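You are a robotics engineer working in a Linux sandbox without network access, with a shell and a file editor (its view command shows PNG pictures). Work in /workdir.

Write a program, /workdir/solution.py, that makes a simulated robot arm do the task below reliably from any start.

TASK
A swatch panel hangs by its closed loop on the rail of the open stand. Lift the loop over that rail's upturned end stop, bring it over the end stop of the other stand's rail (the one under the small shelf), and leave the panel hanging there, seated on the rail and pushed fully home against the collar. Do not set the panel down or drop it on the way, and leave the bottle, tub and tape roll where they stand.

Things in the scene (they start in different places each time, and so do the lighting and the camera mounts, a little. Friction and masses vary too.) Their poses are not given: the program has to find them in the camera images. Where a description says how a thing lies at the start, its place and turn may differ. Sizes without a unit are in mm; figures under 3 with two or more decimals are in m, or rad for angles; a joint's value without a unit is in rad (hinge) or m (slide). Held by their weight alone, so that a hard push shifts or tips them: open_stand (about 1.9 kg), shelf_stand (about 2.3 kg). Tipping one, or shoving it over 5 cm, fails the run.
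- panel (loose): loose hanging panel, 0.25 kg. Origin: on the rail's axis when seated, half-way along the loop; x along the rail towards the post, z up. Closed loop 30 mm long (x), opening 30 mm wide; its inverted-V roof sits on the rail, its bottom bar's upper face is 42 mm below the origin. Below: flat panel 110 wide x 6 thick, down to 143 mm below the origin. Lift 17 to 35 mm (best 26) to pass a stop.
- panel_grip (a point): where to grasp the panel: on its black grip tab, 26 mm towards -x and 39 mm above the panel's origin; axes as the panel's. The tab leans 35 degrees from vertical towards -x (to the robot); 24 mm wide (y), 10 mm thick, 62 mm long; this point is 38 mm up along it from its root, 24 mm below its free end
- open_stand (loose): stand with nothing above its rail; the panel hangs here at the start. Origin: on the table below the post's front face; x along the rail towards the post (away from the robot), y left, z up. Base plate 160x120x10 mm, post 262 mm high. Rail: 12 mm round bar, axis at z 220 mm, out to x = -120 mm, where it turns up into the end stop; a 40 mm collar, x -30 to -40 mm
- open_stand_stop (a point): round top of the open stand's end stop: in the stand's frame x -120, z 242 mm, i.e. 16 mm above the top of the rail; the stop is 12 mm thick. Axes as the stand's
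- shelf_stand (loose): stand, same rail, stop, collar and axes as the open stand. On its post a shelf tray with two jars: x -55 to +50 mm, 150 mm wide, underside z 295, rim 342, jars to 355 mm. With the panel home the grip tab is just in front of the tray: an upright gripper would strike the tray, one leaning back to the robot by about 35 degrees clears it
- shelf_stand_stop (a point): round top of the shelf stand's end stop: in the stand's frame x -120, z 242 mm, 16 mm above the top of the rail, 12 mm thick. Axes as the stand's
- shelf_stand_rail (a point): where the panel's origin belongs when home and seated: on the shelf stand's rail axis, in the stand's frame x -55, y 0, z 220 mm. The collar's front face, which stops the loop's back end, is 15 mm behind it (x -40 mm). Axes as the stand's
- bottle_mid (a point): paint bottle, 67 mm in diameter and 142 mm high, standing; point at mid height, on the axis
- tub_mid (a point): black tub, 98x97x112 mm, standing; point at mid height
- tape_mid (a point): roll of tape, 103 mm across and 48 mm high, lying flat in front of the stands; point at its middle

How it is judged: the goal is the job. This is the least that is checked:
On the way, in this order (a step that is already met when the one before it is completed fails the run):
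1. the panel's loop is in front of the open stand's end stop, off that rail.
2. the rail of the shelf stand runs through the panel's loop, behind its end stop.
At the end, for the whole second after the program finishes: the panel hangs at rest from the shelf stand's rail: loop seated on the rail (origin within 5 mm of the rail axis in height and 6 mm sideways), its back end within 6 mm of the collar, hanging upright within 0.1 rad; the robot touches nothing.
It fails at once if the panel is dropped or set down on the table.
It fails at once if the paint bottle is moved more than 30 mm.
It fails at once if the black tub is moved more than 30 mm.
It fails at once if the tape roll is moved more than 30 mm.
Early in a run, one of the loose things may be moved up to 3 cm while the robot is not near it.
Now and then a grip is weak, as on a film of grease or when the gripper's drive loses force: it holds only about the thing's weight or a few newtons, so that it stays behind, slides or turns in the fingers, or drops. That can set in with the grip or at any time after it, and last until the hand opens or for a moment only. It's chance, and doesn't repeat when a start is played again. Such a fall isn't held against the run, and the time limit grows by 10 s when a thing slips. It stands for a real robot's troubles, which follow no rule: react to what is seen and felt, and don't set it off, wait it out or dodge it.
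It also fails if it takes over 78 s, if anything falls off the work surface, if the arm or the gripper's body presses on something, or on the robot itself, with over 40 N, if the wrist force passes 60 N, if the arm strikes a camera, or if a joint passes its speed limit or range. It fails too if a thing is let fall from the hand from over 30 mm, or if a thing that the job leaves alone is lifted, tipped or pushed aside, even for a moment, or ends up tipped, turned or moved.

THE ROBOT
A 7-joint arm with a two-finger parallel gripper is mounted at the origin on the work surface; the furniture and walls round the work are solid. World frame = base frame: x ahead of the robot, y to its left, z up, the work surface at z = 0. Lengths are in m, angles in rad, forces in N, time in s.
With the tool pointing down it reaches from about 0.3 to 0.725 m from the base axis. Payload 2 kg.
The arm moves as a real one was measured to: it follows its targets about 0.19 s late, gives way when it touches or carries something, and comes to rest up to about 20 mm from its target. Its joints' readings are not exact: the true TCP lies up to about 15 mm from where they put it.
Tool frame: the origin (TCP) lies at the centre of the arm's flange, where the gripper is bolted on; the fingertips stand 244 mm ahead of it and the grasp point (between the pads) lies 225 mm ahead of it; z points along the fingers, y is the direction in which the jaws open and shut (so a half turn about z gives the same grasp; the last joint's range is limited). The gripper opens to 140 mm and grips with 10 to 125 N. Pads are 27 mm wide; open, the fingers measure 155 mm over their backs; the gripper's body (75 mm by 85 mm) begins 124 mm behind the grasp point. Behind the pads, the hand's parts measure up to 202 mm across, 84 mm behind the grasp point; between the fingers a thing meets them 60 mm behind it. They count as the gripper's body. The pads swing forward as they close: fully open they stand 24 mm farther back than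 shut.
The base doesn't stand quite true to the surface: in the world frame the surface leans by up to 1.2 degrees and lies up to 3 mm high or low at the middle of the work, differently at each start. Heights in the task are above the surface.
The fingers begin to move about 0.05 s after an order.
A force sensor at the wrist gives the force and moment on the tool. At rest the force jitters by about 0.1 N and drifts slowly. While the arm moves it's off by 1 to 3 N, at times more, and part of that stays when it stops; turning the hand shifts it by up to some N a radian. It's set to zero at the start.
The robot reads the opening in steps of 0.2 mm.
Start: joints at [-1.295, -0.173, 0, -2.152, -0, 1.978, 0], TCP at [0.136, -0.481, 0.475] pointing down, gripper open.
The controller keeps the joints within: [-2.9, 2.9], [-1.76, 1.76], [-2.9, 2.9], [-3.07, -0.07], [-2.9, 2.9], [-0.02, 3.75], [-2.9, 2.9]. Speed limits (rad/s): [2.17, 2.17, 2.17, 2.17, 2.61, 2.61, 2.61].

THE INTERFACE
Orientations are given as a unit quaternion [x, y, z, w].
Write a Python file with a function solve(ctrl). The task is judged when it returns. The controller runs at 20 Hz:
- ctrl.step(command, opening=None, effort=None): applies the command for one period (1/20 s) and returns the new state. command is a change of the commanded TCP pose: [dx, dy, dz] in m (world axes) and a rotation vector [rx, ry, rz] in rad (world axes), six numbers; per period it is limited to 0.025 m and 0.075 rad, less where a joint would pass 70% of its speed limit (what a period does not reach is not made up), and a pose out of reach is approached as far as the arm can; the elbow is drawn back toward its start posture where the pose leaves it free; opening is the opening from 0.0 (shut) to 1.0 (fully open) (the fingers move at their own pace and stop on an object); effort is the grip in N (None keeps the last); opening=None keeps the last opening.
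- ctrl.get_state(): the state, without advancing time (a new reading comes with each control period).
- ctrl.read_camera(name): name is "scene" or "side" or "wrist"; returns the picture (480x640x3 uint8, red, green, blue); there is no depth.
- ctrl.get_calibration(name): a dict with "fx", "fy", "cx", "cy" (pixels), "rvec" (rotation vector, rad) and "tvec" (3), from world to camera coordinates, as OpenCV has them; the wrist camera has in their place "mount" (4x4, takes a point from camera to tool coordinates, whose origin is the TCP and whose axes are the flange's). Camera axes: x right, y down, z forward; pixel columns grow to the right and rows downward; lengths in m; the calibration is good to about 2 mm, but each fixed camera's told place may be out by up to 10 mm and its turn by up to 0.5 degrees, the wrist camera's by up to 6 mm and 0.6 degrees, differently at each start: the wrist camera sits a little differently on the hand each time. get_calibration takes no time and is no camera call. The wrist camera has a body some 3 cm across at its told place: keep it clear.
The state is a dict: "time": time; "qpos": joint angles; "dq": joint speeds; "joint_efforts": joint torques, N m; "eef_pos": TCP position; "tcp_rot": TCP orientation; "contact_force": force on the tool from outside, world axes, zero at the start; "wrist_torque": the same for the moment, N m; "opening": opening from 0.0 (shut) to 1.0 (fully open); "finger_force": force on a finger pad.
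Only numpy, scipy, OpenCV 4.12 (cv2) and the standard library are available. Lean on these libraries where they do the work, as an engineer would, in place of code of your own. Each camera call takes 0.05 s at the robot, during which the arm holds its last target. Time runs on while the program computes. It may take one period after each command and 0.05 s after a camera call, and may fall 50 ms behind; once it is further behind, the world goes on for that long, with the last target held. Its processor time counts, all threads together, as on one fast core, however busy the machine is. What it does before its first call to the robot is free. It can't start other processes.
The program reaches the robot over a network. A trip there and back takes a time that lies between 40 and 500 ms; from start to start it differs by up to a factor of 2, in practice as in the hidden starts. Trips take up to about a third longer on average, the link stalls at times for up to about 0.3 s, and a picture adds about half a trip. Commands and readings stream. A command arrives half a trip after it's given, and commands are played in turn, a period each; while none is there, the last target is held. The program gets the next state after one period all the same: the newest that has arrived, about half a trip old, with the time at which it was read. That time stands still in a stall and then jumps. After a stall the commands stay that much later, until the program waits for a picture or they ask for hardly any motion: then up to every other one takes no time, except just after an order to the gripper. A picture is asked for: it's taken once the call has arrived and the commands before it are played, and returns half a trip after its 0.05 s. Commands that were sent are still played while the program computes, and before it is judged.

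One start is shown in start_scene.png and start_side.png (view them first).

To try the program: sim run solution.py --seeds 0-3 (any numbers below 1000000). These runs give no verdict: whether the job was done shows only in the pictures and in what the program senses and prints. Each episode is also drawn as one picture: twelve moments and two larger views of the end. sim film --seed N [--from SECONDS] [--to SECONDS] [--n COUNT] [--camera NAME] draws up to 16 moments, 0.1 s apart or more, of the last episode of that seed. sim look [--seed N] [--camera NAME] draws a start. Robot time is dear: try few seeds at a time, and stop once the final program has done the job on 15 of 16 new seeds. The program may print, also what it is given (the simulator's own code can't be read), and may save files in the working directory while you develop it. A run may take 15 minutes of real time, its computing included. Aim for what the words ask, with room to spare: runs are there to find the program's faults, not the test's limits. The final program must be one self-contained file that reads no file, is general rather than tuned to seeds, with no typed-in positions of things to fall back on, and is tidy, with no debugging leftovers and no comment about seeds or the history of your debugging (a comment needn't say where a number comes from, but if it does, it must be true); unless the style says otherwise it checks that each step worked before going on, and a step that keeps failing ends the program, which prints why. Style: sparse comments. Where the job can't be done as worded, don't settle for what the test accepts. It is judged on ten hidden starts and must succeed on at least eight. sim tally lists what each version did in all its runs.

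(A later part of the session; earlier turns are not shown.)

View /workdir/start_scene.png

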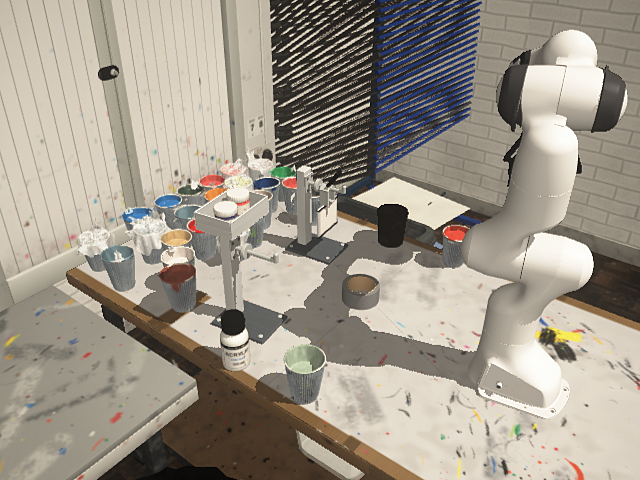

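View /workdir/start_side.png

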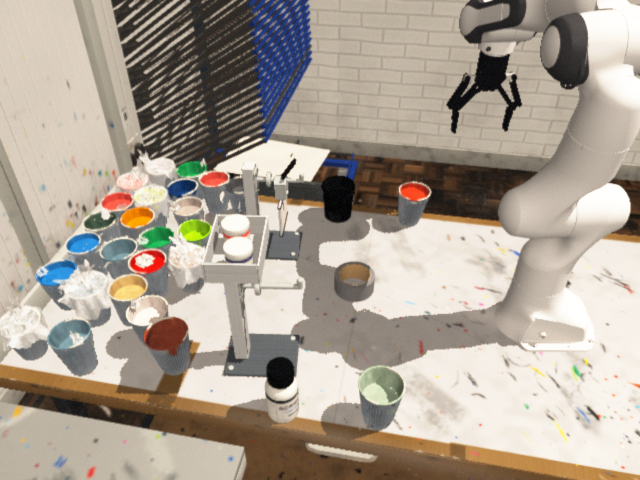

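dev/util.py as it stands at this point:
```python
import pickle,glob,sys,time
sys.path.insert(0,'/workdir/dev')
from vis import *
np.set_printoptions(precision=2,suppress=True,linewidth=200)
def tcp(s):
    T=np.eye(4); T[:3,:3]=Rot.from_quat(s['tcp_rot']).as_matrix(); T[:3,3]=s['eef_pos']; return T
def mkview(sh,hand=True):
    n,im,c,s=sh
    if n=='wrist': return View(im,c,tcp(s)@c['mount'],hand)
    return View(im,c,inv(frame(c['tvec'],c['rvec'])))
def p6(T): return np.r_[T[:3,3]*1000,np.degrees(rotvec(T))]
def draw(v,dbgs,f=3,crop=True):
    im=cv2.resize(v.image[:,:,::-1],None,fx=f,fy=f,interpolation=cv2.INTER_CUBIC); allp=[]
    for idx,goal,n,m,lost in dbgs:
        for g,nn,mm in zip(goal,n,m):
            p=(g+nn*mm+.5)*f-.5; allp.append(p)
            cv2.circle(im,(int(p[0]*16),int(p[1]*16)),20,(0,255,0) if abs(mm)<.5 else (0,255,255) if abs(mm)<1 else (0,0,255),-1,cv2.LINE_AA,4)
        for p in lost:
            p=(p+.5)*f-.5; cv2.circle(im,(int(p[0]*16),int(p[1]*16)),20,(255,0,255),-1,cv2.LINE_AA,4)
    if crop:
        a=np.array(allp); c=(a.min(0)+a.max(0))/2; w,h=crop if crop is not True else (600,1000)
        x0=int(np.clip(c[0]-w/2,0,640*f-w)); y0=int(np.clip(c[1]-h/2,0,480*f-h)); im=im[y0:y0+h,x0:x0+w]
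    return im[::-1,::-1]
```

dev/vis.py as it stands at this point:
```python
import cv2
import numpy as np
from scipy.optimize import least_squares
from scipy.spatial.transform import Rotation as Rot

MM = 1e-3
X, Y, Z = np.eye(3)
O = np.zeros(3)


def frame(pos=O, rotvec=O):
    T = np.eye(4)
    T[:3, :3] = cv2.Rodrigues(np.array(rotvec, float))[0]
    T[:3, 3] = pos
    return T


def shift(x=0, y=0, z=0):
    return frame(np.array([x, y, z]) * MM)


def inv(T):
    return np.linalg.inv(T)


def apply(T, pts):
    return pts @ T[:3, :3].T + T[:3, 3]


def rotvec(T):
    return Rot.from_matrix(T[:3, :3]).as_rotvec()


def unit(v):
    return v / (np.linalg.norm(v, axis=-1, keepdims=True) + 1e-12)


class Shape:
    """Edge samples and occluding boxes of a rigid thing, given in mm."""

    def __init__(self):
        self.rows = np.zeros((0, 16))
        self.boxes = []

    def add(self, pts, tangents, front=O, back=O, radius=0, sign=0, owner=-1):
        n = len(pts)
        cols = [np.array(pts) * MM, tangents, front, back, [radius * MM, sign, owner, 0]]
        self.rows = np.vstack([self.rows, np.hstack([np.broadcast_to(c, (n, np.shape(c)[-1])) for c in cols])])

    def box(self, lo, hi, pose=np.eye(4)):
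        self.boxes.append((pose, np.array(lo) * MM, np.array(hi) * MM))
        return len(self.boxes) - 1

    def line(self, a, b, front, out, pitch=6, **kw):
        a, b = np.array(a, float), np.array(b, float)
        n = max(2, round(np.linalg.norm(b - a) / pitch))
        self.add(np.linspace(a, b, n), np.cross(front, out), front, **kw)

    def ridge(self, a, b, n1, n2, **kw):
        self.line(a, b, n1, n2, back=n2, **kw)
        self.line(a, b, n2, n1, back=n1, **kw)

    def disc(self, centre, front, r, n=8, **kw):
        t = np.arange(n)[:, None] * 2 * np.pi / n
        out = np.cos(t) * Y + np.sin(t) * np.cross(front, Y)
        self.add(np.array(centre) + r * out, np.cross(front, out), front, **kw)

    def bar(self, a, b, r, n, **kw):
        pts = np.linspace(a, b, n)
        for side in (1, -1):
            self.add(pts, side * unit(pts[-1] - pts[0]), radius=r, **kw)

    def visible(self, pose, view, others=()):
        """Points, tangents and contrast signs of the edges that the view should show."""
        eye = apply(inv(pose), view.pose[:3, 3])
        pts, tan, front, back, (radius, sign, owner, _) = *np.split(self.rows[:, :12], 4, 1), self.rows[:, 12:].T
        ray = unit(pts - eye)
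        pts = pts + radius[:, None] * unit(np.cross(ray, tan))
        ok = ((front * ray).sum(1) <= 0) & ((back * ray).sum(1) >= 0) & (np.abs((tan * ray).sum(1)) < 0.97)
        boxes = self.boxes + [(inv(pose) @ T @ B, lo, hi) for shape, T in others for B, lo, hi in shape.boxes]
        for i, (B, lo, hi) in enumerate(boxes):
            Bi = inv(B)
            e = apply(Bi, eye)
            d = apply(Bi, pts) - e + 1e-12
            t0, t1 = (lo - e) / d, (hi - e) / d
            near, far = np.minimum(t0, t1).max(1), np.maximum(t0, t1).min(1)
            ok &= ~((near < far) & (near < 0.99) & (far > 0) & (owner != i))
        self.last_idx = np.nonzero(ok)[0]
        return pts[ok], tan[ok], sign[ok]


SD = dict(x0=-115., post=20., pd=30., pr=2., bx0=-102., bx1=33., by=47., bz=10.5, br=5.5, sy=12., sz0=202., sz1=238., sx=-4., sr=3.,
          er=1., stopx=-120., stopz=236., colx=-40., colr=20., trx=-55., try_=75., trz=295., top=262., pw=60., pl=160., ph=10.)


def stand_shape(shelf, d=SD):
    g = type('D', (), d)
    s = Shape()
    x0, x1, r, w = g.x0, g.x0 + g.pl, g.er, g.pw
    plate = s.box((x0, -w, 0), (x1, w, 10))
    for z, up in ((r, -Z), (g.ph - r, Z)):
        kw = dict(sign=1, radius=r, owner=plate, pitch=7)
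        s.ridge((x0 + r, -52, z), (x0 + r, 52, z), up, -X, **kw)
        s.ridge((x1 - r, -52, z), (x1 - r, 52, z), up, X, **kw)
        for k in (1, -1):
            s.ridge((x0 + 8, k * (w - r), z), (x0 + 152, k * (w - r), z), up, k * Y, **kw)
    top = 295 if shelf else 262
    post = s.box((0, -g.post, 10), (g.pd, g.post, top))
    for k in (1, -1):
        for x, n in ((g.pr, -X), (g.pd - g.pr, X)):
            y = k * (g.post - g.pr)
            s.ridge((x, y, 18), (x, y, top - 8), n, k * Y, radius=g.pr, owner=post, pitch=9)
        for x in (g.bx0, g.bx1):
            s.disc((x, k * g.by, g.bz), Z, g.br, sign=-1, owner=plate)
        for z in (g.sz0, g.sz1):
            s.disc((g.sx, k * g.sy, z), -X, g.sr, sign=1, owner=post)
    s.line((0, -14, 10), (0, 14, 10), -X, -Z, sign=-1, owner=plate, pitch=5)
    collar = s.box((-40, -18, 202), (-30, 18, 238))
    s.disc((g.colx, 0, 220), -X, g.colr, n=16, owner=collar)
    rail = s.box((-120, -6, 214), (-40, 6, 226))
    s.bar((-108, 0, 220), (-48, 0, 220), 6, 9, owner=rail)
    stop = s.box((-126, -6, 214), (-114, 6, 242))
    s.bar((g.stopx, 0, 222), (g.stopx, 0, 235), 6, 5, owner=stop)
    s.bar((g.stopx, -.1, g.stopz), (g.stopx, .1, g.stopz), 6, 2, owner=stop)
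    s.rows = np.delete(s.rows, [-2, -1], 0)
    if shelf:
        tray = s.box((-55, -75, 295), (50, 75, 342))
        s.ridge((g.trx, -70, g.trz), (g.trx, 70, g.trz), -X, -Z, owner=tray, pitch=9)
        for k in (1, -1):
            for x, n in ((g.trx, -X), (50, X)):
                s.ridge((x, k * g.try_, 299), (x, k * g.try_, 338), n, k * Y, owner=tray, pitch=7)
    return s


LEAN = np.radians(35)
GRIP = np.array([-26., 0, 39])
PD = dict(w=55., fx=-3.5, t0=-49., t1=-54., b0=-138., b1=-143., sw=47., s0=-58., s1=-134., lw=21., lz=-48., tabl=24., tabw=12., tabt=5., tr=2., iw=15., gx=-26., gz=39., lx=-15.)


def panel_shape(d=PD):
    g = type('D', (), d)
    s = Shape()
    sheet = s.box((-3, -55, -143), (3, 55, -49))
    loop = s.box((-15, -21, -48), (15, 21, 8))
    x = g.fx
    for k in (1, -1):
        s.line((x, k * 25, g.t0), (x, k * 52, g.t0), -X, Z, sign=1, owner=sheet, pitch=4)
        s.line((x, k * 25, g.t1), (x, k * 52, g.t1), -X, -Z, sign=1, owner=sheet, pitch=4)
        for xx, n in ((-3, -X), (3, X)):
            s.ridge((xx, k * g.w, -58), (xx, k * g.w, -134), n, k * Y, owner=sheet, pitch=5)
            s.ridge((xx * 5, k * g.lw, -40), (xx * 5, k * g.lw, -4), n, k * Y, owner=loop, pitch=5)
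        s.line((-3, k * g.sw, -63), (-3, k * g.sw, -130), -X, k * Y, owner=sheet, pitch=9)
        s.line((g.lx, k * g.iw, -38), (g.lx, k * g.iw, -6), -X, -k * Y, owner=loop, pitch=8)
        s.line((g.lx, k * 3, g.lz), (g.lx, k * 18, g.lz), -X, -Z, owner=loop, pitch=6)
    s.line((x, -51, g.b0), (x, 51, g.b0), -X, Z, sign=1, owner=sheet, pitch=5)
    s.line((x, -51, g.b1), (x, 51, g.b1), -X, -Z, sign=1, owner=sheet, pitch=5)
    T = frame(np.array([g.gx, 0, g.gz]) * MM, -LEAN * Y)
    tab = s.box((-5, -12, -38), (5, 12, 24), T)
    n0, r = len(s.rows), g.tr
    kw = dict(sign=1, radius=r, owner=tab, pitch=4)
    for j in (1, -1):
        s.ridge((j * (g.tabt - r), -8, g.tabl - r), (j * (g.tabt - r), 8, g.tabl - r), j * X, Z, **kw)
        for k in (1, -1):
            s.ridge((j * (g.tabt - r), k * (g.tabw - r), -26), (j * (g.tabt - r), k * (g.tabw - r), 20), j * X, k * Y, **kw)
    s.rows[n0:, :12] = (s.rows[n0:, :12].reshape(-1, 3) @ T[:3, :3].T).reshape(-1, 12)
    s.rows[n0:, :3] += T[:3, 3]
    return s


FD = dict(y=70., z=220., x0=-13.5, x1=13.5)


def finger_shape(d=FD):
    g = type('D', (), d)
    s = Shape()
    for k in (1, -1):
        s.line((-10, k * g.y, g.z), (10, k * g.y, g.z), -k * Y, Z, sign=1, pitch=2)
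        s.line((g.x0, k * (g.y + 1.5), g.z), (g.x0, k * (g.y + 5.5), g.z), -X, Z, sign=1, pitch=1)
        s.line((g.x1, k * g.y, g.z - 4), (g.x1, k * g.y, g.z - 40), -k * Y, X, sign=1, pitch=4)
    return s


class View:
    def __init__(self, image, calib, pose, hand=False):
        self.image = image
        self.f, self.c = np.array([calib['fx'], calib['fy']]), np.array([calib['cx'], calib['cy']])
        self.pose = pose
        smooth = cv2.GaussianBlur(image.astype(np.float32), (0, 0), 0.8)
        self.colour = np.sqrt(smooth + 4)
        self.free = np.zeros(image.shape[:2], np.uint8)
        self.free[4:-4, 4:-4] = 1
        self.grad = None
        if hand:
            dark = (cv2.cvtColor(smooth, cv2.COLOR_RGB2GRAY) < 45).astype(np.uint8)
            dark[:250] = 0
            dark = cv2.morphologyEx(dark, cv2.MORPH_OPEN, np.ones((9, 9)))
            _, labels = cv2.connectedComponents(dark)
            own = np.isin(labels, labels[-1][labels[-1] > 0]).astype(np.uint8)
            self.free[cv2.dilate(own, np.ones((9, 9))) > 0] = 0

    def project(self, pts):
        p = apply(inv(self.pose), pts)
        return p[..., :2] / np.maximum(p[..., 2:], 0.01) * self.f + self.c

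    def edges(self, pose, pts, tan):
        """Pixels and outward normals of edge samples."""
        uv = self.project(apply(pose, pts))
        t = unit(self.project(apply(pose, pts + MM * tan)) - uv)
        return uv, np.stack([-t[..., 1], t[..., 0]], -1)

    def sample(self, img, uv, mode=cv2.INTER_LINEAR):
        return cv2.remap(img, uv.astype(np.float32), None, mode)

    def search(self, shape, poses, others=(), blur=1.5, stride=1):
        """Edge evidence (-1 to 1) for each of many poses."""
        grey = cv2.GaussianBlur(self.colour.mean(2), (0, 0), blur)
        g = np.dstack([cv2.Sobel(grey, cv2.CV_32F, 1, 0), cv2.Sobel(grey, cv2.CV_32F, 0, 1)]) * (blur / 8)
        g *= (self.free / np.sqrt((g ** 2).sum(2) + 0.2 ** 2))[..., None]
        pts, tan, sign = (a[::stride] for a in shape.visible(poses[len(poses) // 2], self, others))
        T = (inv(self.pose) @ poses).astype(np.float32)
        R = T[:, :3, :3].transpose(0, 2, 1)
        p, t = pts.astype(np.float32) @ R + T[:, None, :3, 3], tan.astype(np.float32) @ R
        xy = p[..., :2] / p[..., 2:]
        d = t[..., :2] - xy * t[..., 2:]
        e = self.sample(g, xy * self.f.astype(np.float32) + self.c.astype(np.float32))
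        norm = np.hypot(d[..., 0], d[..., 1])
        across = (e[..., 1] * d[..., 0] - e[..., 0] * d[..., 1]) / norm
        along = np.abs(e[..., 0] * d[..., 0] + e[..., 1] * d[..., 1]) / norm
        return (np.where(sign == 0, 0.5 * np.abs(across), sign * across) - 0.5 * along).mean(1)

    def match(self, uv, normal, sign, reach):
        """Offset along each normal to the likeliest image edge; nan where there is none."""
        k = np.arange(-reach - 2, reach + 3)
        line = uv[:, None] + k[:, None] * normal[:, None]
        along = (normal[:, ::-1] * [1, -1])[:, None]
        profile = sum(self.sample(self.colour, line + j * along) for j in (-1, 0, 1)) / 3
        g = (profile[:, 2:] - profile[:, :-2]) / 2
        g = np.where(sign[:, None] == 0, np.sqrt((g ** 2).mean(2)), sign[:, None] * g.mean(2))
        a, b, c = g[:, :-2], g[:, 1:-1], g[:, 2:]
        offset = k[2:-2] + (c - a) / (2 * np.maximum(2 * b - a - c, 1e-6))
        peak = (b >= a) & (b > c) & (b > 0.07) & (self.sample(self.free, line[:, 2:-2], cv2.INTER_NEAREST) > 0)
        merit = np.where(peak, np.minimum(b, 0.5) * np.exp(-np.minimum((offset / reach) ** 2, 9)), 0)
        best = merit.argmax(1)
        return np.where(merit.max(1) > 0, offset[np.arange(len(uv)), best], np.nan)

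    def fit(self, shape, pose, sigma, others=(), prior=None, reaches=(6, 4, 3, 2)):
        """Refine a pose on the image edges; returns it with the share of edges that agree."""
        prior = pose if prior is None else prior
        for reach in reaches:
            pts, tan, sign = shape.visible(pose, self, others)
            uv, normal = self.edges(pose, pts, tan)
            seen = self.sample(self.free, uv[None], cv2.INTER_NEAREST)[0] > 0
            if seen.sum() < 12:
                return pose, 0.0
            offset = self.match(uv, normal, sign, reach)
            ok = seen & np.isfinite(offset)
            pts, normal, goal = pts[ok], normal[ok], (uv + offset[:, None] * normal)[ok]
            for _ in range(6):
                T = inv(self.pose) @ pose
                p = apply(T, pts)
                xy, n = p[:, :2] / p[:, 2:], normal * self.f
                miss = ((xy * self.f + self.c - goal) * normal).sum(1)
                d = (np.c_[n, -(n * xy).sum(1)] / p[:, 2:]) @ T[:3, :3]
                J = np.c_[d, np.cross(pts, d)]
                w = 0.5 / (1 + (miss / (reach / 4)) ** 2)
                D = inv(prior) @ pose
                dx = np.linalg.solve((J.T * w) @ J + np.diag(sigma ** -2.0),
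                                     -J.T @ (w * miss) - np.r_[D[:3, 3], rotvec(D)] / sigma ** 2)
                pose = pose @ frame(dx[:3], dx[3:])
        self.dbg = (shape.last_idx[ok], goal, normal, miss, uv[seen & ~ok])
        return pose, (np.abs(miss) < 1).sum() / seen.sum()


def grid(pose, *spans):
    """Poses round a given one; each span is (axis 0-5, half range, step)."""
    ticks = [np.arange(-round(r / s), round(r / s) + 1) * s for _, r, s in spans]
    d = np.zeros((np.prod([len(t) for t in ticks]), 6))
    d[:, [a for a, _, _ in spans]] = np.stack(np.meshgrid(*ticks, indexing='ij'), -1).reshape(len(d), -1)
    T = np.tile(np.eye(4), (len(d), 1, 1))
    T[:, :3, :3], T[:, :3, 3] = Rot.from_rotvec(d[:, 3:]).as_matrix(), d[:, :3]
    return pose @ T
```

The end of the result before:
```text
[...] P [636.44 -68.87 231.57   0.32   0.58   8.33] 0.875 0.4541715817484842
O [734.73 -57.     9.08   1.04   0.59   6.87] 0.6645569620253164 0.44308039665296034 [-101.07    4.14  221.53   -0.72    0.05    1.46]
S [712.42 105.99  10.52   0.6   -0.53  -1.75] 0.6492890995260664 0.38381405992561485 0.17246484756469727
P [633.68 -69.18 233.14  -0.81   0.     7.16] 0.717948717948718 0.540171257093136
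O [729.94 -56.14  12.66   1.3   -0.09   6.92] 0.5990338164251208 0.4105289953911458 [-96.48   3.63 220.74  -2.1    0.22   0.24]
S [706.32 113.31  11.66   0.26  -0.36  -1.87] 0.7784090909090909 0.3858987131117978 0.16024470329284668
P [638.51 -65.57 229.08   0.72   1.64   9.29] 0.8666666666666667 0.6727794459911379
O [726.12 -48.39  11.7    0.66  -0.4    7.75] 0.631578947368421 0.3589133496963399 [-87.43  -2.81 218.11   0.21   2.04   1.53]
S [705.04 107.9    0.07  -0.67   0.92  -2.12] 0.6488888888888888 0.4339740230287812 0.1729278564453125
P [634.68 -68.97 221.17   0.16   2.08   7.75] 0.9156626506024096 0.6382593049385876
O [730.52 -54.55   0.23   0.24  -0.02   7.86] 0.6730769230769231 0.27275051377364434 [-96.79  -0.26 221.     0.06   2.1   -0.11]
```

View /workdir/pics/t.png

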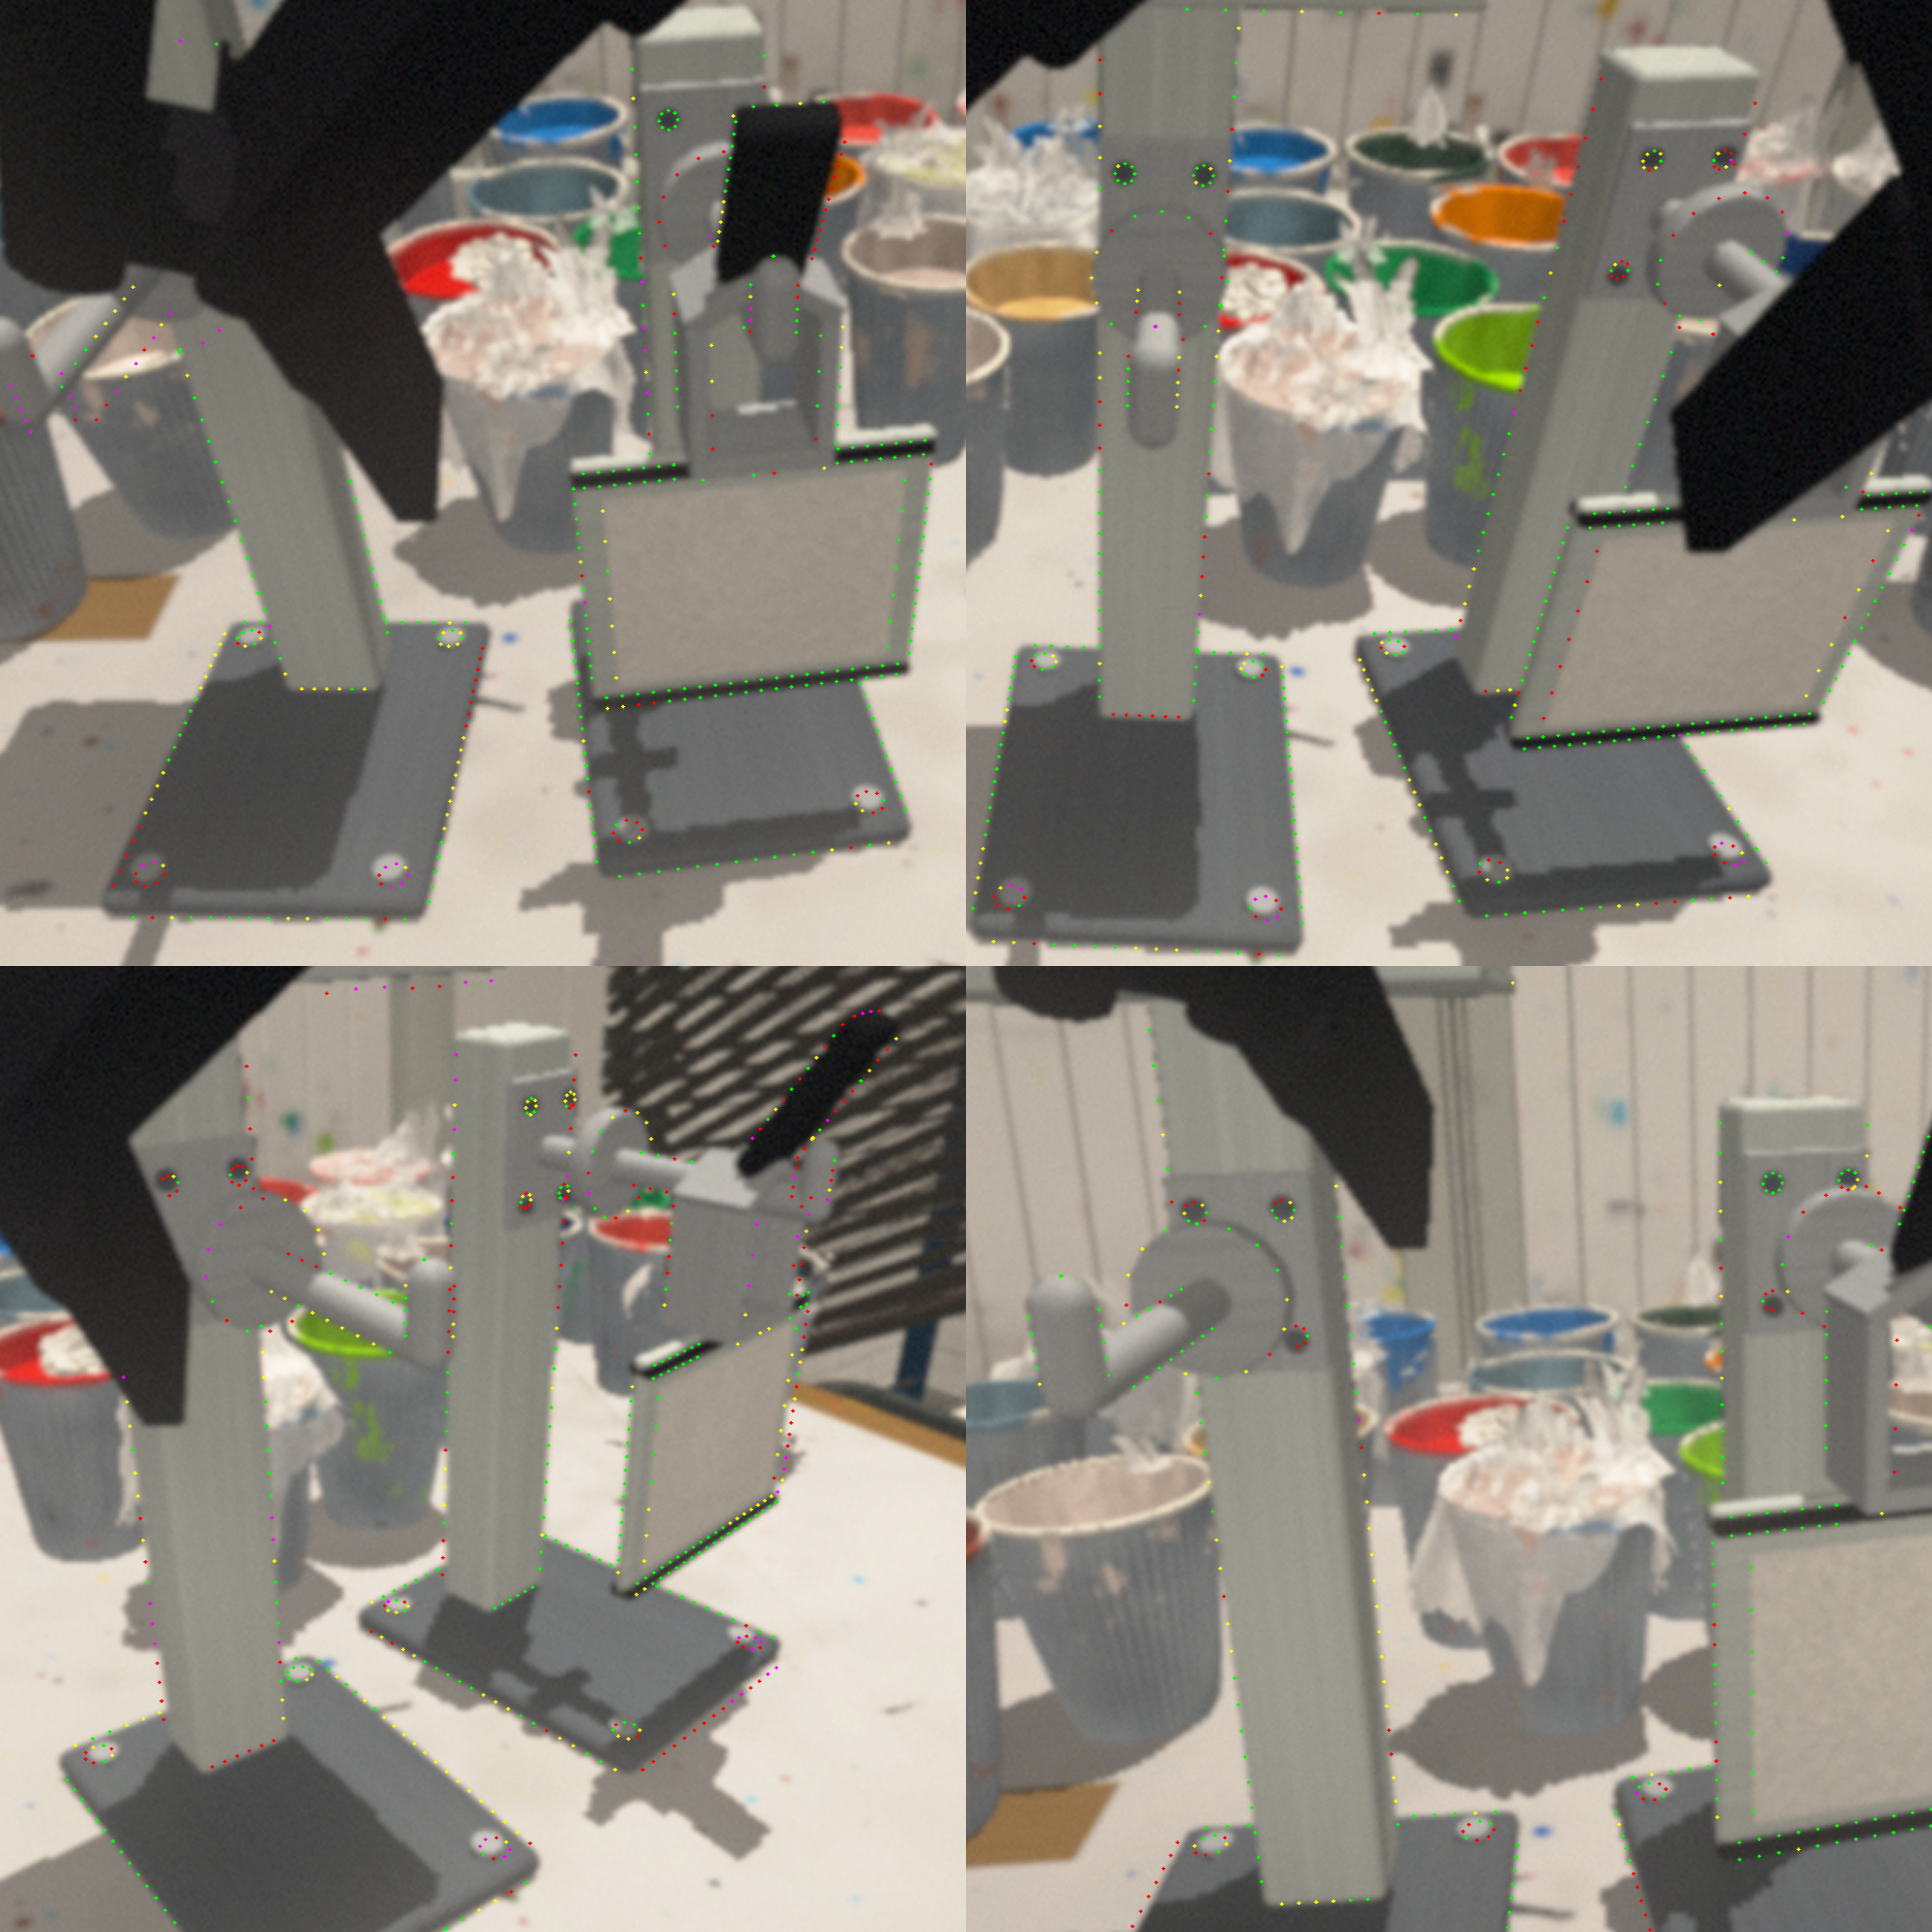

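```bash
cd /workdir; cat > dev/t2.py <<'E'
from util import *
S=stand_shape(True); Op=stand_shape(False); P=panel_shape()
sg=np.array([.02,.02,.01,.02,.02,.1])
items=[]; ims=[]
def locate(v,shape,T,others=(),r=.015):
    g=grid(T,(0,r,.003),(1,r,.003),(2,.016,.004),(5,.05,.05)); sc=v.search(shape,g,others,stride=2)
    return v.fit(shape,g[sc.argmax()],sg,others)+(sc.max(),)
for f in sorted(glob.glob('data/ov_*')):
    v=mkview(pickle.load(open(f,'rb'))[0][-1]); t=time.time()
    cands=[]
    for y in (-.24,-.08,.08,.24):
      for yaw in np.arange(-.4,.41,.1):
        g=grid(frame([.66,y,0]),(0,.16,.008),(1,.08,.008))@frame(O,[0,0,yaw]); sc=v.search(Op,g,blur=3,stride=2); cands+=[(sc[i],g[i]) for i in np.argsort(-sc)[:10]]
    cands.sort(key=lambda c:-c[0]); keep=[]
    for s,T in cands:
        if all(np.linalg.norm(T[:3,3]-K[:3,3])>.1 for _,K in keep): keep.append((s,T))
    print(f,'%.2f'%(time.time()-t),[(round(float(s),2),p6(T)[[0,1,5]]) for s,T in keep[:3]])
    res=[]
    for s,T in keep[:2]:
        g=grid(T@shift(-80,0,220),(0,.04,.004),(1,.016,.004),(2,.016,.004),(5,.1,.1)); sc=v.search(P,g,stride=2); res.append((sc.max(),T,g[sc.argmax()]))
    res.sort(key=lambda c:-c[0]); d=[]
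    Tp,qp=v.fit(P,res[0][2],sg); d.append(v.dbg)
    To,qo,so=locate(v,Op,res[0][1],[(P,Tp)]); d.append(v.dbg)
    Ts,qs,ss=locate(v,S,res[1][1],[(P,Tp)]); d.append(v.dbg)
    print('   panel',np.array([r[0] for r in res]),'q',np.array([qp,qo,qs]),p6(To),p6(Ts),p6(inv(To)@Tp))
    items+=[(f,-1,Tp,To,Ts)]
    ims.append(cv2.resize(draw(v,d,2,False),None,fx=.5,fy=.5,interpolation=cv2.INTER_AREA))
shots,_=pickle.load(open('data/survey.pkl','rb'))
for i,sh in enumerate(shots):
    if sh[0]!='wrist': continue
    v=mkview(sh)
    Tp,qp,_=locate(v,P,frame([.638,-.069,.229],[0,0,.14])); To,qo,_=locate(v,Op,frame([.733,-.056,.008],[0,0,.135]),[(P,Tp)]);Ts,qs,_=locate(v,S,frame([.712,.107,.008],[0,0,-.035]))
    items+=[('data/survey.pkl',i,Tp,To,Ts)]
pickle.dump(items,open('data/items.pkl','wb'))
cv2.imwrite('pics/t.png',np.vstack([np.hstack(ims[i:i+3]) for i in (0,3,6,9)]))
E
python3 dev/t2.py
```

```text
data/ov_1799215860113.pkl 1.53 [(0.39, array([644.  , 152.  ,  -5.73])), (0.18, array([ 588., -120.,    0.])), (0.07, array([ 692.  , -144.  ,  -17.19]))]
   panel [0.56 0.03] q [0.79 0.6  0.63] [ 580.78 -116.64    7.77    0.22   -0.96    0.85] [643.61 150.15   5.8   -0.76  -1.27  -6.56] [-84.11  -3.59 211.65   0.33   0.36   0.08]
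data/ov_1799215861288.pkl 1.28 [(0.36, array([ 724.  , -128.  ,  -11.46])), (0.16, array([620.  ,  64.  ,  -5.73])), (0.05, array([812.  ,  96.  ,  -5.73]))]
   panel [0.51 0.11] q [0.86 0.64 0.83] [611.51  61.54   8.06   0.58  -1.23  -8.43] [ 716.72 -123.78    7.79    1.47   -0.5    -8.6 ] [-74.    -0.61 220.74  -0.03   1.52  -0.31]
data/ov_1799215861381.pkl 1.30 [(0.37, array([ 708., -136.,    0.])), (0.28, array([692.  , 128.  , -11.46])), (0.06, array([ 772., -216.,    0.]))]
   panel [0.58 0.06] q [0.84 0.72 0.68] [685.08 123.19  10.88  -0.78  -0.68 -10.24] [ 696.39 -128.39   12.17    0.79   -0.16    3.09] [-69.19  -3.61 223.85   0.43   0.93   0.1 ]
data/ov_1799215863816.pkl 1.23 [(0.47, array([ 724.  , -112.  ,   -5.73])), (0.32, array([716.  ,  80.  ,  -5.73])), (0.06, array([ 660.  , -320.  ,   22.92]))]
   panel [0.48 0.08] q [0.85 0.77 0.74] [712.95  73.53   3.05  -0.96  -0.07  -7.64] [ 716.07 -109.93    6.6    -0.13    0.16   -6.16] [-79.47  -0.1  220.32   0.27   1.08  -0.69]
data/ov_1799215883358.pkl 1.25 [(0.39, array([740.  ,  88.  , -11.46])), (0.23, array([ 628.  , -240.  ,   -5.73])), (0.06, array([ 700.  , -160.  ,  -11.46]))]
   panel [0.48 0.05] q [0.88 0.42 0.75] [ 641.19 -243.34   -6.75   -0.15    0.04   -5.77] [737.17  93.52   2.5    0.56   0.01  -9.19] [-61.54  -9.2  216.86   1.21   0.78   1.35]
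data/ov_1799215885613.pkl 1.26 [(0.36, array([ 772.  , -144.  ,   -5.73])), (0.24, array([684., 120.,   0.])), (0.04, array([796.  , 320.  ,  -5.73]))]
   panel [0.52 0.09] q [0.89 0.79 0.76] [677.11 113.27  10.64  -0.7   -0.2   -3.05] [ 755.67 -139.32   12.73    0.55    0.59   -3.63] [-94.39  -1.04 221.24   0.22   1.28  -0.65]
data/ov_1799215885991.pkl 1.31 [(0.49, array([620.  , 168.  ,   5.73])), (0.23, array([660.  , -48.  ,  -5.73])), (0.02, array([ 604.  , -192.  ,    5.73]))]
   panel [0.59 0.06] q [0.84 0.7  0.69] [651.12 -42.65   6.83   0.86  -0.34  -5.71] [614.04 163.44  11.44  -0.25  -1.26   5.43] [-87.13  -0.06 222.51   0.04   0.14   0.5 ]
data/ov_1799215893115.pkl 1.23 [(0.42, array([716.  , -96.  ,  -5.73])), (0.26, array([732.  , 128.  ,   5.73])), (0.08, array([ 564.  , -312.  ,   11.46]))]
   panel [0.38 0.08] q [0.96 0.81 0.72] [721.45 127.69   8.43  -0.06  -0.71   4.42] [707.91 -92.12   7.28   0.86   0.19  -2.96] [-84.38  -0.71 223.51  -0.01   1.42  -0.39]
data/ov_1799215905273.pkl 1.30 [(0.4, array([716.  ,  64.  ,   5.73])), (0.25, array([700.  , -96.  ,   5.73])), (0.07, array([ 604.  , -136.  ,  -22.92]))]
   panel [0.56 0.16] q [0.84 0.7  0.71] [697.93 -97.35   2.53   0.33   0.31   4.84] [712.25  66.61   2.97  -0.33   0.84   7.16] [-83.58   2.12 221.62  -0.69   1.04   0.17]
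data/ov_1799215907148.pkl 1.18 [(0.47, array([ 676.  , -112.  ,    5.73])), (0.33, array([716.  , 168.  ,  -5.73])), (0.07, array([748.  ,  24.  ,  17.19]))]
   panel [0.48 0.03] q [0.85 0.75 0.71] [713.38 162.91   4.3   -0.97   0.05  -7.51] [ 667.3  -106.93    5.67    0.73    0.38    5.04] [-70.36  -4.97 225.1    0.71   0.85  -0.3 ]
data/ov_1799215907787.pkl 1.21 [(0.47, array([ 652.  , -160.  ,   -5.73])), (0.26, array([692.  ,  64.  ,  -5.73])), (0.05, array([596.  ,  24.  ,  11.46]))]
   panel [0.62 0.04] q [0.85 0.78 0.74] [684.61  60.52   5.    -0.39  -0.58  -8.73] [ 647.48 -158.93    5.36    0.41   -1.16   -7.34] [-80.7   -0.47 221.94   0.01   0.47  -1.08]
data/ov_1799215915213.pkl 1.21 [(0.34, array([604.  , 200.  ,  -5.73])), (0.28, array([644.  , -96.  ,  -5.73])), (0.07, array([ 596.  , -296.  ,   22.92]))]
   panel [0.6  0.06] q [0.83 0.73 0.46] [636.5  -96.83   9.01   0.26  -1.07  -6.37] [605.39 198.59  -0.67  -0.17  -0.53  -7.26] [-71.15   2.87 221.44  -0.6    0.72  -0.11]
```

```bash
cd /workdir; cat > dev/cal.py <<'E'
from util import *
import vis
items=pickle.load(open('data/items.pkl','rb'))
views=[mkview(pickle.load(open(f,'rb'))[0][i]) for f,i,*_ in items]
poses=[list(it[2:]) for it in items]
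sg=np.array([.02,.02,.02,.03,.03,.1])
K1=[0.]
def undist(v,uv,k):
    xy=(uv-v.c)/v.f; return xy*(1+k*(xy**2).sum(1,keepdims=True))*v.f+v.c
def run(kind,D,free,iters=6,use_k=True):
    D=dict(D)
    mk=(lambda d:[None,stand_shape(False,d),stand_shape(True,d)]) if kind=='s' else (lambda d:[panel_shape(d)])
    P=panel_shape()
    for it in range(iters):
        base=mk(D); pert=[mk({**D,k:D[k]+.01}) for k in free]; n=len(free)+2
        H=np.zeros((n,n)); b=np.zeros(n); qs=[]; rms=[]
        for v,ps in zip(views,poses):
            for j in ([1,2] if kind=='s' else [0]):
                oth=[(P,ps[0])] if j else []
                ps[j],q=v.fit(base[j],ps[j],sg,oth,reaches=(4,3,3)); qs.append(q)
                if q<.4: continue
                idx,goal,nrm,miss,_=v.dbg; T=ps[j]; rms.append(np.median(abs(miss)))
                def res(shape,T,k=0):
                    R=shape.rows[idx]; eye=apply(inv(T),v.pose[:3,3]); p=R[:,:3]+R[:,12:13]*unit(np.cross(unit(R[:,:3]-eye),R[:,3:6]))
                    return ((undist(v,v.project(apply(T,p)),k)-goal)*nrm).sum(1)
                r=res(base[j],T); w=1/(1+(r/.6)**2)
                Jp=np.array([(res(base[j],T@frame(e[:3],e[3:]))-r)/1e-5 for e in np.eye(6)*1e-5]).T
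                Jd=np.array([(res(s[j],T)-r)/.01 for s in pert]+[(res(base[j],T,1e-4)-r)/1e-4*.01,base[j].rows[idx,13]]).T
                A=(Jp.T*w)@Jp; B=(Jp.T*w)@Jd; Ai=np.linalg.inv(A+np.diag(.1/sg**2))
                H+=(Jd.T*w)@Jd-B.T@Ai@B; b+=Jd.T@(w*r)-B.T@Ai@(Jp.T@(w*r))
        H+=np.eye(n)*.5
        full=-np.linalg.solve(H,b); m=len(free); dx=-np.linalg.solve(H[:m,:m],b[:m])
        for k,d in zip(free,dx): D[k]+=float(d)*1.2
        print(it,'q %.3f med %.3f'%(np.mean(qs),np.mean(rms)),'k1(%%) %.2f bias %.2f'%tuple(full[-2:]))
    print({k:round(D[k],2) for k in free}); print('with k,bias',{k:round(D[k]+float(x),2) for k,x in zip(free,full)}); print('sd',np.sqrt(np.diag(np.linalg.inv(H))))
    return D
if __name__=='__main__':
    run('s',SD,'x0 post pd pr bx0 bx1 by bz br sy sz0 sz1 sx sr er'.split(),8)
    run('p',PD,'t0 t1 b0 sw lw lz iw tr fx'.split(),6)
    for ps in poses: print(p6(ps[1]),p6(ps[2]),p6(inv(ps[1])@ps[0]))
E
python3 dev/cal.py
```

```text
0 q 0.702 med 0.475 k1(%) -0.07 bias -0.09
1 q 0.808 med 0.355 k1(%) -0.20 bias -0.09
2 q 0.838 med 0.303 k1(%) -0.22 bias -0.09
3 q 0.841 med 0.289 k1(%) -0.21 bias -0.10
4 q 0.846 med 0.278 k1(%) -0.18 bias -0.10
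5 q 0.849 med 0.273 k1(%) -0.17 bias -0.10
6 q 0.849 med 0.271 k1(%) -0.17 bias -0.10
7 q 0.851 med 0.271 k1(%) -0.16 bias -0.10
{'x0': -111.97, 'post': 19.84, 'pd': 26.85, 'pr': 1.22, 'bx0': -96.63, 'bx1': 32.71, 'by': 45.15, 'bz': 12.71, 'br': 5.76, 'sy': 12.06, 'sz0': 200.85, 'sz1': 238.95, 'sx': -5.97, 'sr': 3.03, 'er': 4.46}
with k,bias {'x0': -112.03, 'post': 19.82, 'pd': 26.71, 'pr': 1.06, 'bx0': -96.74, 'bx1': 32.54, 'by': 45.14, 'bz': 12.75, 'br': 5.62, 'sy': 12.06, 'sz0': 200.81, 'sz1': 238.91, 'sx': -6.01, 'sr': 3.13, 'er': 4.1}
sd [0.15 0.09 0.38 0.4  0.2  0.28 0.07 0.18 0.09 0.06 0.18 0.12 0.2  0.07 0.23 0.23 0.05]
0 q 0.870 med 0.286 k1(%) -0.73 bias 0.43
1 q 0.927 med 0.227 k1(%) -0.38 bias 0.33
2 q 0.924 med 0.222 k1(%) -0.37 bias 0.33
3 q 0.926 med 0.221 k1(%) -0.37 bias 0.32
4 q 0.925 med 0.223 k1(%) -0.36 bias 0.32
5 q 0.926 med 0.221 k1(%) -0.37 bias 0.32
{'t0': -49.02, 't1': -54.11, 'b0': -137.29, 'sw': 46.98, 'lw': 20.95, 'lz': -48.37, 'iw': 15.69, 'tr': 4.48, 'fx': -3.72}
with k,bias {'t0': -49.67, 't1': -54.03, 'b0': -138.18, 'sw': 46.98, 'lw': 20.96, 'lz': -48.44, 'iw': 15.69, 'tr': 5.18, 'fx': -3.45}
sd [0.28 0.16 0.33 0.09 0.08 0.24 0.1  0.28 0.45 0.63 0.11]
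[ 584.08 -115.88   11.38   -0.05   -2.6     0.61] [636.33 148.19  12.89  -0.05  -2.18  -7.15] [-82.86  -4.69 212.79   0.57   1.94   0.49]
[604.54  61.81  13.36   0.96  -1.3   -8.35] [ 709.58 -121.92   12.76    1.11   -1.18   -8.65] [-67.67   1.04 216.47  -0.26   1.61  -0.23]
[676.24 122.51  17.65  -0.02  -1.06  -9.99] [ 688.1  -126.11   18.74    0.13   -1.03    3.53] [-58.86   1.83 217.38  -0.29   1.64  -0.13]
[704.83  73.15   8.93  -0.74  -0.76  -8.18] [ 708.5  -108.43   11.51   -0.55   -0.35   -6.19] [-68.52   1.92 215.47  -0.15   2.21  -0.31]
[ 633.97 -238.07   -0.25    1.3    -0.98   -4.54] [729.16  93.07   7.98   0.95  -0.71  -9.29] [-49.68  -7.42 211.6   -0.01   2.27   0.26]
[669.1  112.8   15.31  -0.25  -0.18  -2.96] [ 748.68 -137.64   16.8     0.03   -0.26   -3.69] [-85.44   1.87 216.25  -0.23   1.75  -0.67]
[643.96 -41.5   14.16   0.72  -1.84  -5.42] [607.4  161.73  17.03   0.51  -1.83   5.49] [-74.45  -0.5  217.7    0.19   1.75   0.29]
[713.15 126.89  12.52   0.22  -0.61   4.54] [700.42 -90.9   12.37   0.35  -0.44  -2.97] [-74.93   0.98 218.66  -0.38   1.88  -0.69]
[689.18 -96.53   8.45  -0.26   0.15   4.6 ] [704.82  65.59   7.79  -0.4    0.16   7.03] [-74.15  -2.01 216.36   0.02   1.63   0.45]
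[703.96 161.46  11.14  -0.21  -0.2   -7.35] [ 659.58 -105.09   11.81    0.19   -0.25    5.6 ] [-58.79   1.23 217.86  -0.02   1.61  -0.33]
[676.41  60.03  12.14  -0.14  -1.79  -9.37] [ 640.   -156.02   11.43   -0.09   -1.62   -7.14] [-67.43   1.52 215.96  -0.17   2.05  -0.28]
[628.9  -95.74  15.99  -0.66  -2.18  -6.89] [598.65 197.44   4.14   1.54  -1.08  -7.27] [-59.54  -1.12 216.17   0.27   1.98   0.47]
[727.78 -63.54  11.74  -0.33  -0.13   7.32] [708.35  98.39  10.45  -0.58  -0.23  -2.69] [-87.02  -2.34 215.34   0.13   1.6    0.42]
[727.81 -57.23  12.72  -0.05  -0.22   7.57] [706.92 104.32  12.69  -0.51  -0.42  -2.49] [-87.06  -2.33 217.36   0.3    2.11   0.98]
[727.96 -59.83  10.76  -0.4   -0.06   7.52] [706.89 101.74  10.84  -0.45  -0.41  -2.5 ] [-88.22  -1.16 217.69   0.24   1.92   0.5 ]
[728.23 -54.55  13.68   0.08  -0.58   7.78] [707.21 107.42  13.94  -0.04  -0.67  -2.26] [-89.78  -1.97 218.61   0.34   1.49   0.55]
[727.18 -53.53  14.75  -0.2   -0.86   7.95] [706.29 108.02  13.94  -0.2   -0.81  -1.86] [-92.82  -1.43 220.93  -1.16   0.79  -1.25]
[722.87 -45.08   5.49   0.39  -0.06   8.59] [701.74 116.01   5.4    0.08  -0.95  -1.28] [-93.37  -0.29 220.88   0.23   0.85   0.49]
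[725.9  -49.31  11.25   0.19   0.63   7.16] [705.39 112.84  11.72   0.24  -0.29  -1.92] [-91.43  -3.86 217.42   0.51   1.27   2.11]
[720.64 -56.03   1.91   0.27   0.74   7.67] [699.67 105.49   4.13   0.12   0.4   -2.48] [-89.35  -0.09 218.48  -0.01   1.72   0.08]
[724.01 -63.68   7.63  -0.5    0.07   7.44] [703.87  98.31   6.29  -0.66   0.02  -2.49] [-87.35  -3.17 216.22   0.45   1.91   0.54]
```

```bash
cd /workdir; python3 - <<'E'
s=open('dev/vis.py').read()
a=s.index('SD = dict'); b=s.index('def stand_shape')
s=s[:a]+'''SD = dict(x0=-112., post=20., pd=27., pr=1.5, bx0=-97., bx1=33., by=45., bz=12.7, br=5.7, sy=12., sz0=201., sz1=239., sx=-6., sr=3.,
          er=4., stopx=-120., stopz=236., colx=-40., colr=20., trx=-55., try_=75., trz=295., top=262., pw=60., pl=160., ph=10.)


'''+s[b:]
s=s.replace('tr=2.,','tr=4.5,').replace('b0=-138.','b0=-137.5')
open('dev/vis.py','w').write(s)
E
cat > dev/cal2.py <<'E'
from util import *
items=pickle.load(open(sys.argv[1] if len(sys.argv)>1 else 'data/items.pkl','rb'))
views=[mkview(pickle.load(open(f,'rb'))[0][i]) for f,i,*_ in items]
poses=[list(it[2:]) for it in items]
sg=np.array([.02,.02,.02,.03,.03,.1])
fs='x0 pd bx0 bx1 by bz sz0 sz1 sx er pl pw'.split(); fp='w t0 t1 b0 b1 sw lw lz iw tr fx gx gz tabw'.split()
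DS=dict(SD); DP=dict(PD)
for it in range(7):
    O_=stand_shape(False,DS); S_=stand_shape(True,DS); P_=panel_shape(DP)
    n=len(fs)+len(fp); H=np.zeros((n,n)); b=np.zeros(n); rel=[]
    pO=[stand_shape(False,{**DS,k:DS[k]+.01}) for k in fs]; pS=[stand_shape(True,{**DS,k:DS[k]+.01}) for k in fs]; pP=[panel_shape({**DP,k:DP[k]+.01}) for k in fp]
    for v,ps in zip(views,poses):
        rows=[]; qq=[]
        for j,(sh,pert) in enumerate([(P_,pP),(O_,pO),(S_,pS)]):
            ps[j],q=v.fit(sh,ps[j],sg,[(P_,ps[0])] if j else [],reaches=(4,3,3)); qq.append(q)
            idx,goal,nrm,miss,_=v.dbg; T=ps[j]
            def res(shape,T):
                R=shape.rows[idx]; eye=apply(inv(T),v.pose[:3,3]); p=R[:,:3]+R[:,12:13]*unit(np.cross(unit(R[:,:3]-eye),R[:,3:6]))
                return ((v.project(apply(T,p))-goal)*nrm).sum(1)
            r=res(sh,T); w=np.sqrt(1/(1+(r/.6)**2))*(q>.6)
            J=np.zeros((len(r),18+n))
            J[:,6*j:6*j+6]=np.array([(res(sh,T@frame(e[:3],e[3:]))-r)/1e-5 for e in np.eye(6)*1e-5]).T
            o=18+(len(fs) if j==0 else 0); J[:,o:o+len(pert)]=np.array([(res(s,T)-r)/.01 for s in pert]).T
            rows.append(np.c_[J,r]*w[:,None])
        def con(a,b_): 
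            d=p6(inv(b_)@a); return np.array([d[1]/.3,(d[2]-220)/.3,d[4]/.1,d[5]/.1])
        c=con(ps[0],ps[1]); J=np.zeros((4,18+n))
        for i,e in enumerate(np.eye(6)*1e-5):
            E=frame(e[:3],e[3:]); J[:,i]=(con(ps[0]@E,ps[1])-c)/1e-5; J[:,6+i]=(con(ps[0],ps[1]@E)-c)/1e-5
        if min(qq[:2])>.6: rows.append(np.c_[J,c]); rel.append(p6(inv(ps[1])@ps[0]))
        M=np.vstack(rows); Jp,Jd,r=M[:,:18],M[:,18:-1],M[:,-1]
        Ai=np.linalg.inv(Jp.T@Jp+np.diag(np.tile(.1/sg**2,3))); B=Jp.T@Jd
        H+=Jd.T@Jd-B.T@Ai@B; b+=Jd.T@r-B.T@Ai@(Jp.T@r)
    pr=np.array([100. if k in('pl','pw') else 1 for k in fs+fp]); d0=np.array([DS[k]-SD[k] for k in fs]+[DP[k]-PD[k] for k in fp])
    dx=-np.linalg.solve(H+np.diag(pr),b+pr*d0)
    for k,d in zip(fs,dx): DS[k]+=float(d)
    for k,d in zip(fp,dx[len(fs):]): DP[k]+=float(d)
    print(len(rel),np.mean(rel,0),np.std(rel,0))
print({k:round(DS[k],2) for k in fs},{k:round(DP[k],2) for k in fp}); print(np.sqrt(np.diag(np.linalg.inv(H+np.diag(pr)))))
print(np.array(rel))
E
python3 dev/t2.py >/dev/null; python3 dev/cal2.py
```

```text
21 [-78.25  -0.87 217.16  -0.01   1.63   0.09] [12.74  2.04  2.09  0.31  0.34  0.5 ]
21 [-81.41  -0.87 219.3   -0.15   0.32  -0.12] [12.29  1.44  1.89  0.42  0.25  0.45]
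21 [-82.    -0.78 219.66  -0.17   0.13  -0.14] [12.21  1.33  1.88  0.48  0.28  0.5 ]
21 [-81.98  -0.77 219.62  -0.17   0.13  -0.13] [12.24  1.34  1.86  0.46  0.28  0.48]
21 [-81.91  -0.79 219.57  -0.16   0.15  -0.13] [12.2   1.33  1.85  0.47  0.28  0.48]
21 [-81.92  -0.81 219.58  -0.16   0.14  -0.13] [12.2   1.4   1.86  0.46  0.29  0.48]
21 [-81.92  -0.82 219.58  -0.17   0.14  -0.14] [12.19  1.41  1.86  0.46  0.28  0.5 ]
{'x0': -111.56, 'pd': 26.89, 'bx0': -96.37, 'bx1': 32.97, 'by': 45.11, 'bz': 12.76, 'sz0': 200.87, 'sz1': 238.89, 'sx': -5.88, 'er': 4.04, 'pl': 160.03, 'pw': 59.77} {'w': 54.28, 't0': -48.24, 't1': -53.37, 'b0': -137.99, 'b1': -143.83, 'sw': 46.41, 'lw': 20.54, 'lz': -47.69, 'iw': 15.37, 'tr': 4.28, 'fx': -4.34, 'gx': -25.11, 'gz': 39.79, 'tabw': 11.6}
[0.14 0.2  0.17 0.25 0.07 0.17 0.17 0.11 0.17 0.17 0.1  0.05 0.08 0.28 0.28 0.37 0.38 0.09 0.08 0.24 0.1  0.27 0.34 0.27 0.27 0.12]
[[-86.58  -2.33 216.1   -0.1    0.64   0.05]
 [-72.75  -0.36 220.84   0.01   0.13  -0.01]
 [-63.8   -0.49 220.45   0.29   0.05   0.43]
 [-74.91  -0.17 219.4    0.33   0.4    0.22]
 [-53.34  -5.16 213.61  -0.74   0.78  -0.43]
 [-90.95   0.07 219.93   0.2    0.1   -0.24]
 [-80.2    0.13 221.99   0.03   0.13   0.21]
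 [-82.78  -0.39 223.09  -0.04  -0.23  -0.32]
 [-79.58   0.21 219.45  -0.56  -0.1   -0.12]
 [-63.45  -1.04 220.33   0.58   0.     0.28]
 [-73.07  -0.26 219.71   0.28   0.35   0.13]
 [-65.55   0.32 220.28  -0.08   0.25   0.15]
 [-93.21  -0.13 219.48  -0.34  -0.09  -0.04]
 [-92.89  -0.32 219.57  -0.3   -0.     0.22]
 [-94.65  -0.1  220.56  -0.08  -0.23   0.09]
 [-94.07   0.34 220.33  -0.3   -0.23  -0.16]
 [-91.97  -3.59 219.48  -1.74   0.03  -1.94]
 [-89.95  -2.81 219.12  -0.24   0.6   -0.97]
 [-92.69  -0.26 219.4   -0.32  -0.05  -0.21]
 [-92.55  -0.02 219.59  -0.06   0.12  -0.07]
 [-91.47  -0.9  218.5   -0.3    0.37  -0.13]]
```

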